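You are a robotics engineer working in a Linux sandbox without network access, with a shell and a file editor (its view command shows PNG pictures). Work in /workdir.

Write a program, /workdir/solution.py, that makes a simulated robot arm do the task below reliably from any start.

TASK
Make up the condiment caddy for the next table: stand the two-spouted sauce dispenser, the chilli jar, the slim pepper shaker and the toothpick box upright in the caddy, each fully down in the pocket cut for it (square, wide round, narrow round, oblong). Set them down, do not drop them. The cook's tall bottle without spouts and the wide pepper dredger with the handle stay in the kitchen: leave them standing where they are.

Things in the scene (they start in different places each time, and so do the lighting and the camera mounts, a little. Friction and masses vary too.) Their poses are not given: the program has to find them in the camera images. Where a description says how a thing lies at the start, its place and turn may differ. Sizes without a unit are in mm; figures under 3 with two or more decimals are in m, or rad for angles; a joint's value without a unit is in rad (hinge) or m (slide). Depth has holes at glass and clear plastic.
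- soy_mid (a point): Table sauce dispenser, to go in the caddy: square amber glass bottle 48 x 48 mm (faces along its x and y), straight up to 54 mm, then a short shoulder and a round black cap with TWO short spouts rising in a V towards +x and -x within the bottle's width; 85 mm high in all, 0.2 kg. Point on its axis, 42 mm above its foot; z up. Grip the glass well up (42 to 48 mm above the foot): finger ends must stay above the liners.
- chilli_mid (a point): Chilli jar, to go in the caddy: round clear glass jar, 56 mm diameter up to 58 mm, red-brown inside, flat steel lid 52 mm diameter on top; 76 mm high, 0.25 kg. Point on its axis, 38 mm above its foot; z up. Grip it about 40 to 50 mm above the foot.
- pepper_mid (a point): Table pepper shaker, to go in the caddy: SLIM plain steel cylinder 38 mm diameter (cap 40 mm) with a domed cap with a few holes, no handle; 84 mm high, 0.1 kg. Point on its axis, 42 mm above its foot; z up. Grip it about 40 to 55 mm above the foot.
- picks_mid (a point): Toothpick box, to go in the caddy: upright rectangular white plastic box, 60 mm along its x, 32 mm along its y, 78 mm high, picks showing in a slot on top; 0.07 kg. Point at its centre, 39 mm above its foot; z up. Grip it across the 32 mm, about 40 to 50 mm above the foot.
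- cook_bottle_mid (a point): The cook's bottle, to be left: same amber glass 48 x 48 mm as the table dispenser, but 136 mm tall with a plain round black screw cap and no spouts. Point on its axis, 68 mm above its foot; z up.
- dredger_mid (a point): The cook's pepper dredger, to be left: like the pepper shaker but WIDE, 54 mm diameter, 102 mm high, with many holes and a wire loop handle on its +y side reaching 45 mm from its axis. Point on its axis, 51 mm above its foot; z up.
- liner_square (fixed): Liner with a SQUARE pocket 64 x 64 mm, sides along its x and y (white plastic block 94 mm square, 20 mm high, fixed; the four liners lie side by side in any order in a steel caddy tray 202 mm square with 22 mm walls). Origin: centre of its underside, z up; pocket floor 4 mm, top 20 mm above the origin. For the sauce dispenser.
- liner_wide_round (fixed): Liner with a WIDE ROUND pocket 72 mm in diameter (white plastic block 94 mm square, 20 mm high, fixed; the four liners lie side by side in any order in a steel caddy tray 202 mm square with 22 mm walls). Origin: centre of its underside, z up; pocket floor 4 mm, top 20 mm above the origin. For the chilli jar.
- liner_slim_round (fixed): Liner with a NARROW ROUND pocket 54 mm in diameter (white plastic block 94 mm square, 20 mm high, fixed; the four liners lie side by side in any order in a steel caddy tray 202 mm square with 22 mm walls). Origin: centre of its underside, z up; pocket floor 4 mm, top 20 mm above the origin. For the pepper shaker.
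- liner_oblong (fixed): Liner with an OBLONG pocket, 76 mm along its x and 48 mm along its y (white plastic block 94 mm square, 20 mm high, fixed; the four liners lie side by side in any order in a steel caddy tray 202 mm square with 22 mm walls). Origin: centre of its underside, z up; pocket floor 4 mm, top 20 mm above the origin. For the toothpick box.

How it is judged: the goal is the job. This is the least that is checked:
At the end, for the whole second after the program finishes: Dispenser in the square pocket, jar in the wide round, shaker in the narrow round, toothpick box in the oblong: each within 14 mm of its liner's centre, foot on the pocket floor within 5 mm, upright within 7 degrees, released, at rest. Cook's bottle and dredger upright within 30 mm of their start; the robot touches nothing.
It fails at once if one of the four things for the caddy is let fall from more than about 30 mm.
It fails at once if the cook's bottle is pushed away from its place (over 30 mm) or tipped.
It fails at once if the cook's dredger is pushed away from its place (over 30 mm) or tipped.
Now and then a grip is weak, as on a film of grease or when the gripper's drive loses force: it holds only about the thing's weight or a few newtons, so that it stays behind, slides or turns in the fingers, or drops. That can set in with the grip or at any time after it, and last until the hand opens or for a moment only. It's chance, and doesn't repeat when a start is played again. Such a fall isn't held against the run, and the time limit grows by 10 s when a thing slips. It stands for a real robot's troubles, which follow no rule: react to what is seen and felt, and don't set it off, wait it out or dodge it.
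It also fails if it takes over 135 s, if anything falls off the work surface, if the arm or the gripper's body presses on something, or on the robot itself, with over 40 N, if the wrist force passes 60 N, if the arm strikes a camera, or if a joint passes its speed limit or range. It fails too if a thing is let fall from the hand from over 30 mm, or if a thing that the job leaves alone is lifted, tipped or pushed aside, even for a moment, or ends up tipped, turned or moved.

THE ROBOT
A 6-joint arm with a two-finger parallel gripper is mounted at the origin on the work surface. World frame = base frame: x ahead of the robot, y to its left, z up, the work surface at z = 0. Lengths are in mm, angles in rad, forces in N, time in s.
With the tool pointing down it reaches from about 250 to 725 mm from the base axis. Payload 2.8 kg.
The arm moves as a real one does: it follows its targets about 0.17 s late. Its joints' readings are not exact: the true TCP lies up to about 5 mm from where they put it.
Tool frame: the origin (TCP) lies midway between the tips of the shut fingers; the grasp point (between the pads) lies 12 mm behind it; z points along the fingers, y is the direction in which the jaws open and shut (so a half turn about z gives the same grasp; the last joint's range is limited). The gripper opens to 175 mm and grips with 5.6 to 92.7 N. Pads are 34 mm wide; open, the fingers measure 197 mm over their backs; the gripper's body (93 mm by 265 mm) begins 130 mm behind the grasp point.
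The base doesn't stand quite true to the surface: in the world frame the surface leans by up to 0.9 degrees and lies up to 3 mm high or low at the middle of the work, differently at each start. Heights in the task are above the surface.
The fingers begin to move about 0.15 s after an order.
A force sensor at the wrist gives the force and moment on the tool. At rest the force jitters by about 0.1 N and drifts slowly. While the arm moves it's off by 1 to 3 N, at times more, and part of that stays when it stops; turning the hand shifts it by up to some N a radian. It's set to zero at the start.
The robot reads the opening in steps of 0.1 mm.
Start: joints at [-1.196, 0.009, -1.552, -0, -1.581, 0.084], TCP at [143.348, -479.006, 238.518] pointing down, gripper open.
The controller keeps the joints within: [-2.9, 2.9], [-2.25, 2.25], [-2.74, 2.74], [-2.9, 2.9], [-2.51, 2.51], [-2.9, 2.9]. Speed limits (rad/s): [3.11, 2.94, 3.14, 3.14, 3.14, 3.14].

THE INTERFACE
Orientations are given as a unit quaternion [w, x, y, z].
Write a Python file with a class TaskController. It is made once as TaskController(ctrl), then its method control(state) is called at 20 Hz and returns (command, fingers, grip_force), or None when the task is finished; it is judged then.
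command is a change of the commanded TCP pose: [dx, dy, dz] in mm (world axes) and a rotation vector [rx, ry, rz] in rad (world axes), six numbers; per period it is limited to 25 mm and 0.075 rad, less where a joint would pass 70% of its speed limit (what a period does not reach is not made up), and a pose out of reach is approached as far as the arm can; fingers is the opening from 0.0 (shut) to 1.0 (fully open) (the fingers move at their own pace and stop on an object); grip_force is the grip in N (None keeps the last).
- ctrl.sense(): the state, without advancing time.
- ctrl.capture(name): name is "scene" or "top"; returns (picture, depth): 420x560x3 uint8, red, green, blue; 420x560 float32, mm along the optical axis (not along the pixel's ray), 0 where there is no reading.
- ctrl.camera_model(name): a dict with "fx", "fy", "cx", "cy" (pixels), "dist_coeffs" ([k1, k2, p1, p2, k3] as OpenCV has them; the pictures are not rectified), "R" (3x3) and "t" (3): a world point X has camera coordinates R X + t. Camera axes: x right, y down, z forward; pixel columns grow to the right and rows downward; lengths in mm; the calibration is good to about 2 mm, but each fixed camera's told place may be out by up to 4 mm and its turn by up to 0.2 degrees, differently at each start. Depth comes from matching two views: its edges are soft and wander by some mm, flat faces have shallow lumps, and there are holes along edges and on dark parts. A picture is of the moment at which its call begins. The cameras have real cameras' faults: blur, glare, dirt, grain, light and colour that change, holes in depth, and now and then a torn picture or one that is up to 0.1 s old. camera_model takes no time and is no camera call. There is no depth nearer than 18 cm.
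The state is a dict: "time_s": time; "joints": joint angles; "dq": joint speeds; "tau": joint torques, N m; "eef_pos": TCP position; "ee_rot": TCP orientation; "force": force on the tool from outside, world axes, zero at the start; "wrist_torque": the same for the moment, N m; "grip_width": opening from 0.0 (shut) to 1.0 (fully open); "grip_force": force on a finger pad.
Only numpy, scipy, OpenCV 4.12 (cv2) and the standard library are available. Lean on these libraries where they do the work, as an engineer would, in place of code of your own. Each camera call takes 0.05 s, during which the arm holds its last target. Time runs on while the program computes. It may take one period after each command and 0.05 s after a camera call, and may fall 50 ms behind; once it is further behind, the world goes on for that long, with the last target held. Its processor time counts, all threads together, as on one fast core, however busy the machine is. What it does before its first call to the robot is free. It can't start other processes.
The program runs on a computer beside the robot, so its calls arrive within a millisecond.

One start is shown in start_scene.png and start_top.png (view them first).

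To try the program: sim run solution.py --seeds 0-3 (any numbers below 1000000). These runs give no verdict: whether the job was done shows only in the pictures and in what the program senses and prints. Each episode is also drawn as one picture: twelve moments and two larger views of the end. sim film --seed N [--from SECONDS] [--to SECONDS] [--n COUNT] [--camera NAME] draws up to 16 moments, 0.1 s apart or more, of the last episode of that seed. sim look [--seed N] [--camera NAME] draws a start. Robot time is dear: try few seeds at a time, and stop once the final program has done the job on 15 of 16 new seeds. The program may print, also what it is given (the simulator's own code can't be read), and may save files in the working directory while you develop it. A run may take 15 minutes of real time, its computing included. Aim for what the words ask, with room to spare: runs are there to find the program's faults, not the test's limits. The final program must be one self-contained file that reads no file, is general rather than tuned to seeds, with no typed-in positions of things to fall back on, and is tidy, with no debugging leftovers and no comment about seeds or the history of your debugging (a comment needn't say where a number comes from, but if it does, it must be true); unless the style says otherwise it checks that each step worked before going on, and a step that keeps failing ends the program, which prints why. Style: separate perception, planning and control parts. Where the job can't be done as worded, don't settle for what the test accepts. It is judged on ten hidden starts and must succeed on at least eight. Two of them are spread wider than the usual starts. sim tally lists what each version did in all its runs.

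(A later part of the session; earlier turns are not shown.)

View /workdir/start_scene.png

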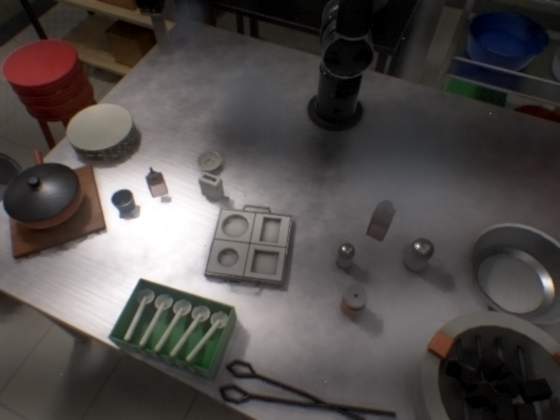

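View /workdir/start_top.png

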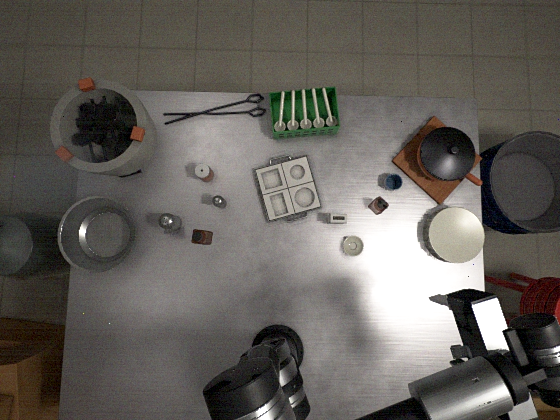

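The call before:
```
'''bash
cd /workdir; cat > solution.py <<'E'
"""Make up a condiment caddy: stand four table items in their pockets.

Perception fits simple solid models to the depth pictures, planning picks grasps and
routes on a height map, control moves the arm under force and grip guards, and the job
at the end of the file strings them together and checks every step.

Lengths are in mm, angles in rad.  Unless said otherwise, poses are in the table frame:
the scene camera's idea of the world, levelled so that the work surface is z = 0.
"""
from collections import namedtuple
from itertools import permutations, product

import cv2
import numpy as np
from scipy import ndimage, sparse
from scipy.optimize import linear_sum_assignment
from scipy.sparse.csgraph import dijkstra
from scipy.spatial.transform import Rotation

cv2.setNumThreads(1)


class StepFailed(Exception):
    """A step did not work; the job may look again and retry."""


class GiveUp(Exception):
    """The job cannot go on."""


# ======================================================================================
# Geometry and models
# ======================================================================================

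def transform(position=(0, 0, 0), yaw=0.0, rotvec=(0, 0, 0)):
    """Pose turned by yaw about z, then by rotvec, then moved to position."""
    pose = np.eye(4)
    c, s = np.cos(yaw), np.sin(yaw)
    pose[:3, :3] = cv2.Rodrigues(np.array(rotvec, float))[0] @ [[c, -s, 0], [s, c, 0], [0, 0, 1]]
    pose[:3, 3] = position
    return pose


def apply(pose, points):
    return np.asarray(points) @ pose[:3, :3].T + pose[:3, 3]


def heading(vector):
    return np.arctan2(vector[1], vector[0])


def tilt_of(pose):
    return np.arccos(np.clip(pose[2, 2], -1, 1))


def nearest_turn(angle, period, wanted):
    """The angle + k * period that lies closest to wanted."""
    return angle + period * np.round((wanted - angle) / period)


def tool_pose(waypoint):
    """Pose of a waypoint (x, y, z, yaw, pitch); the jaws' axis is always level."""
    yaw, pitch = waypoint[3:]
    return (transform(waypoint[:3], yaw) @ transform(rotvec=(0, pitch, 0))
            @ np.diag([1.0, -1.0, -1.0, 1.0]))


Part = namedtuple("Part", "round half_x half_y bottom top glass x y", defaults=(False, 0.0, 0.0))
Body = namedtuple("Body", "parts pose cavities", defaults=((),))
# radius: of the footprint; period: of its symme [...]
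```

View /workdir/pics/b.png

```text
[[0.   0.61 0.   0.07 0.32 0.94 0.29]
 [0.   0.95 0.15 0.   0.35 0.53 0.39]
 [0.   0.45 0.   0.51 0.93 0.31 0.6 ]
 [0.   0.48 0.53 0.   0.66 0.32 0.95]
 [0.89 0.   0.   0.   0.   0.   0.  ]
 [0.   0.   0.   0.89 0.39 0.12 0.  ]]
data/g00.pkl t 1.265887852 [ 527.21 -121.32] {'pepper shaker': (np.float64(48.5), np.float64(48.5)), 'chilli jar': (np.float64(48.5), np.float64(-48.5)), 'sauce dispenser': (np.float64(-48.5), np.float64(48.5)), 'toothpick box': (np.float64(-48.5), np.float64(-48.5))}
sauce dispenser Grasp(waypoint=array([586.15, 398.42,  33.  ,   0.71,   0.  ]), width=48, opening=74, clearance=np.float64(25.50953333375102)) 105.0 1 0.03 0.03
chilli jar Grasp(waypoint=array([450.44, 207.33,  33.  ,   1.05,   0.  ]), width=56, opening=82, clearance=np.float64(25.26511848288186)) 60.0 1 0.04 0.02
pepper shaker Grasp(waypoint=array([ 524.68, -320.94,   33.  ,    0.79,    0.  ]), width=38, opening=64, clearance=np.float64(47.24151282042103)) 60.0 1 0.07 0.02
toothpick box Grasp(waypoint=array([ 676.82, -185.79,   33.  ,    0.92,    0.  ]), width=32, opening=58, clearance=np.float64(15.149698257446289)) 60.0 1 0.03 0.02
again 0.1781481949999999 [(array([-0.37,  0.48, -0.72]), np.float64(0.01)), (array([-1.48, -0.11, -1.45]), np.float64(0.02)), (array([ 1.14, -2.37, -0.27]), np.float64(0.05)), (array([-0.1 , -2.43, -2.12]), np.float64(0.03))]
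[[0.28 0.   0.   0.33 0.   0.94 0.65 0.  ]
 [0.46 0.16 0.   0.33 0.13 0.56 0.96 0.  ]
 [0.71 0.   0.   0.92 0.   0.3  0.42 0.  ]
 [0.94 0.54 0.   0.45 0.48 0.31 0.48 0.  ]
 [0.   0.   0.   0.   0.   0.   0.   0.9 ]
 [0.   0.   0.93 0.34 0.   0.11 0.   0.  ]]
data/g01.pkl t 1.216189854 [494.53 -11.78] {'pepper shaker': (np.float64(48.5), np.float64(48.5)), 'sauce dispenser': (np.float64(48.5), np.float64(-48.5)), 'toothpick box': (np.float64(-48.5), np.float64(48.5)), 'chilli jar': (np.float64(-48.5), np.float64(-48.5))}
sauce dispenser Grasp(waypoint=array([ 540.24, -188.42,   33.  ,    0.58,    0.  ]), width=48, opening=74, clearance=np.float64(31.581104007969554)) 60.0 1 0.03 0.02
chilli jar Grasp(waypoint=array([ 567.05, -335.16,   33.  ,    0.52,    0.  ]), width=56, opening=82, clearance=np.float64(62.82320003585471)) 60.0 2 0.07 0.02
pepper shaker Grasp(waypoint=array([468.42, 426.48,  33.  ,   0.26,   0.  ]), width=38, opening=64, clearance=np.float64(23.285679916140353)) 60.0 2 0.12 0.02
toothpick box Grasp(waypoint=array([432.54, 285.77,  33.  ,   1.58,   0.  ]), width=32, opening=58, clearance=np.float64(79.17978497898905)) 60.0 1 0.03 0.02
again 0.2988082590000003 [(array([-0.54, -0.08, -0.16]), np.float64(0.01)), (array([-0.35, -0.83, -1.66]), np.float64(0.0)), (array([-1.55, -1.26, -3.75]), np.float64(0.04)), (array([ 0.33, -0.89, -2.18]), np.float64(0.03))]
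[[0.64 0.   0.   0.   0.   0.26 0.95 0.09 0.36]
 [0.98 0.12 0.15 0.14 0.   0.42 0.55 0.   0.4 ]
 [0.42 0.   0.   0.   0.   0.69 0.29 0.   0.94]
 [0.47 0.38 0.51 0.54 0.   0.96 0.32 0.   0.49]
 [0.   0.   0.   0.   0.88 0.   0.   0.   0.  ]
 [0.   0.   0.   0.   0.   0.   0.11 0.96 0.3 ]]
data/g02.pkl t 1.3675141960000001 [526.99 101.07] {'toothpick box': (np.float64(48.5), np.float64(48.5)), 'chilli jar': (np.float64(48.5), np.float64(-48.5)), 'pepper shaker': (np.float64(-48.5), np.float64(48.5)), 'sauce dispenser': (np.float64(-48.5), np.float64(-48.5))}
sauce dispenser Grasp(waypoint=array([524.07, 412.66,  33.  ,   0.79,   0.  ]), width=48, opening=74, clearance=np.float64(7.708201482747363)) 105.0 1 0.03 0.03
chilli jar Grasp(waypoint=array([352.92, 404.48,  33.  ,   0.26,   0.  ]), width=56, opening=82, clearance=np.float64(39.73345775927938)) 60.0 1 0.08 0.02
pepper shaker Grasp(waypoint=array([677.74, 161.53,  33.  ,   0.26,   0.  ]), width=38, opening=64, clearance=np.float64(28.062987695814698)) 60.0 1 0.07 0.02
toothpick box Grasp(waypoint=array([ 499.23, -165.66,   33.  ,   -0.79,    0.  ]), width=32, opening=58, clearance=np.float64(80.11512560507401)) 60.0 1 0.02 0.02
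again 0.21545360500000044 [(array([-0.32,  0.17, -1.92]), np.float64(0.01)), (array([-0.49,  0.23, -0.32]), np.float64(0.01)), (array([-0.04,  1.51, -0.9 ]), np.float64(0.03)), (array([-3.25, -3.81, -1.56]), np.float64(0.08))]
[[0.   0.   0.   0.96 0.   0.09 0.32 0.29 0.   0.64]
 [0.12 0.09 0.14 0.52 0.15 0.   0.36 0.43 0.   0.98]
 [0.   0.   0.   0.31 0.   0.51 0.99 0.71 0.   0.43]
 [0.23 0.21 0.41 0.32 0.56 0.   0.47 0.94 0.   0.48]
 [0.   0.   0.   0.   0.   0.   0.   0.   0.91 0.  ]
 [0.   0.   0.   0.11 0.   0.9  0.3  0.   0.   0.  ]]
data/g03.pkl t 1.4024216370000007 [591.67 -11.54] {'chilli jar': (np.float64(48.5), np.float64(48.5)), 'sauce dispenser': (np.float64(48.5), np.float64(-48.5)), 'pepper shaker': (np.float64(-48.5), np.float64(48.5)), 'toothpick box': (np.float64(-48.5), np.float64(-48.5))}
sauce dispenser Grasp(waypoint=array([ 423.31, -143.62,   33.  ,    0.03,    0.  ]), width=48, opening=74, clearance=np.float64(36.09983826550559)) 60.0 1 0.02 0.02
chilli jar Grasp(waypoint=array([ 643.65, -258.69,   33.  ,    0.52,    0.  ]), width=56, opening=82, clearance=np.float64(61.11448977419674)) 60.0 1 0.07 0.02
pepper shaker Grasp(waypoint=array([563.02, 288.  ,  33.  ,   0.52,   0.  ]), width=38, opening=64, clearance=np.float64(52.40110091445967)) 60.0 1 0.09 0.02
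toothpick box Grasp(waypoint=array([568.93, 422.08,  33.  ,   0.9 ,   0.  ]), width=32, opening=58, clearance=np.float64(49.38584638773703)) 60.0 2 0.03 0.03
again 0.2527954580000005 [(array([-0.41, -0.45, -0.97]), np.float64(0.01)), (array([-0.74, -0.66, -0.58]), np.float64(0.01)), (array([-2.35,  0.69,  0.59]), np.float64(0.05)), (array([-1.8 ,  1.28, -2.71]), np.float64(0.03))]
```

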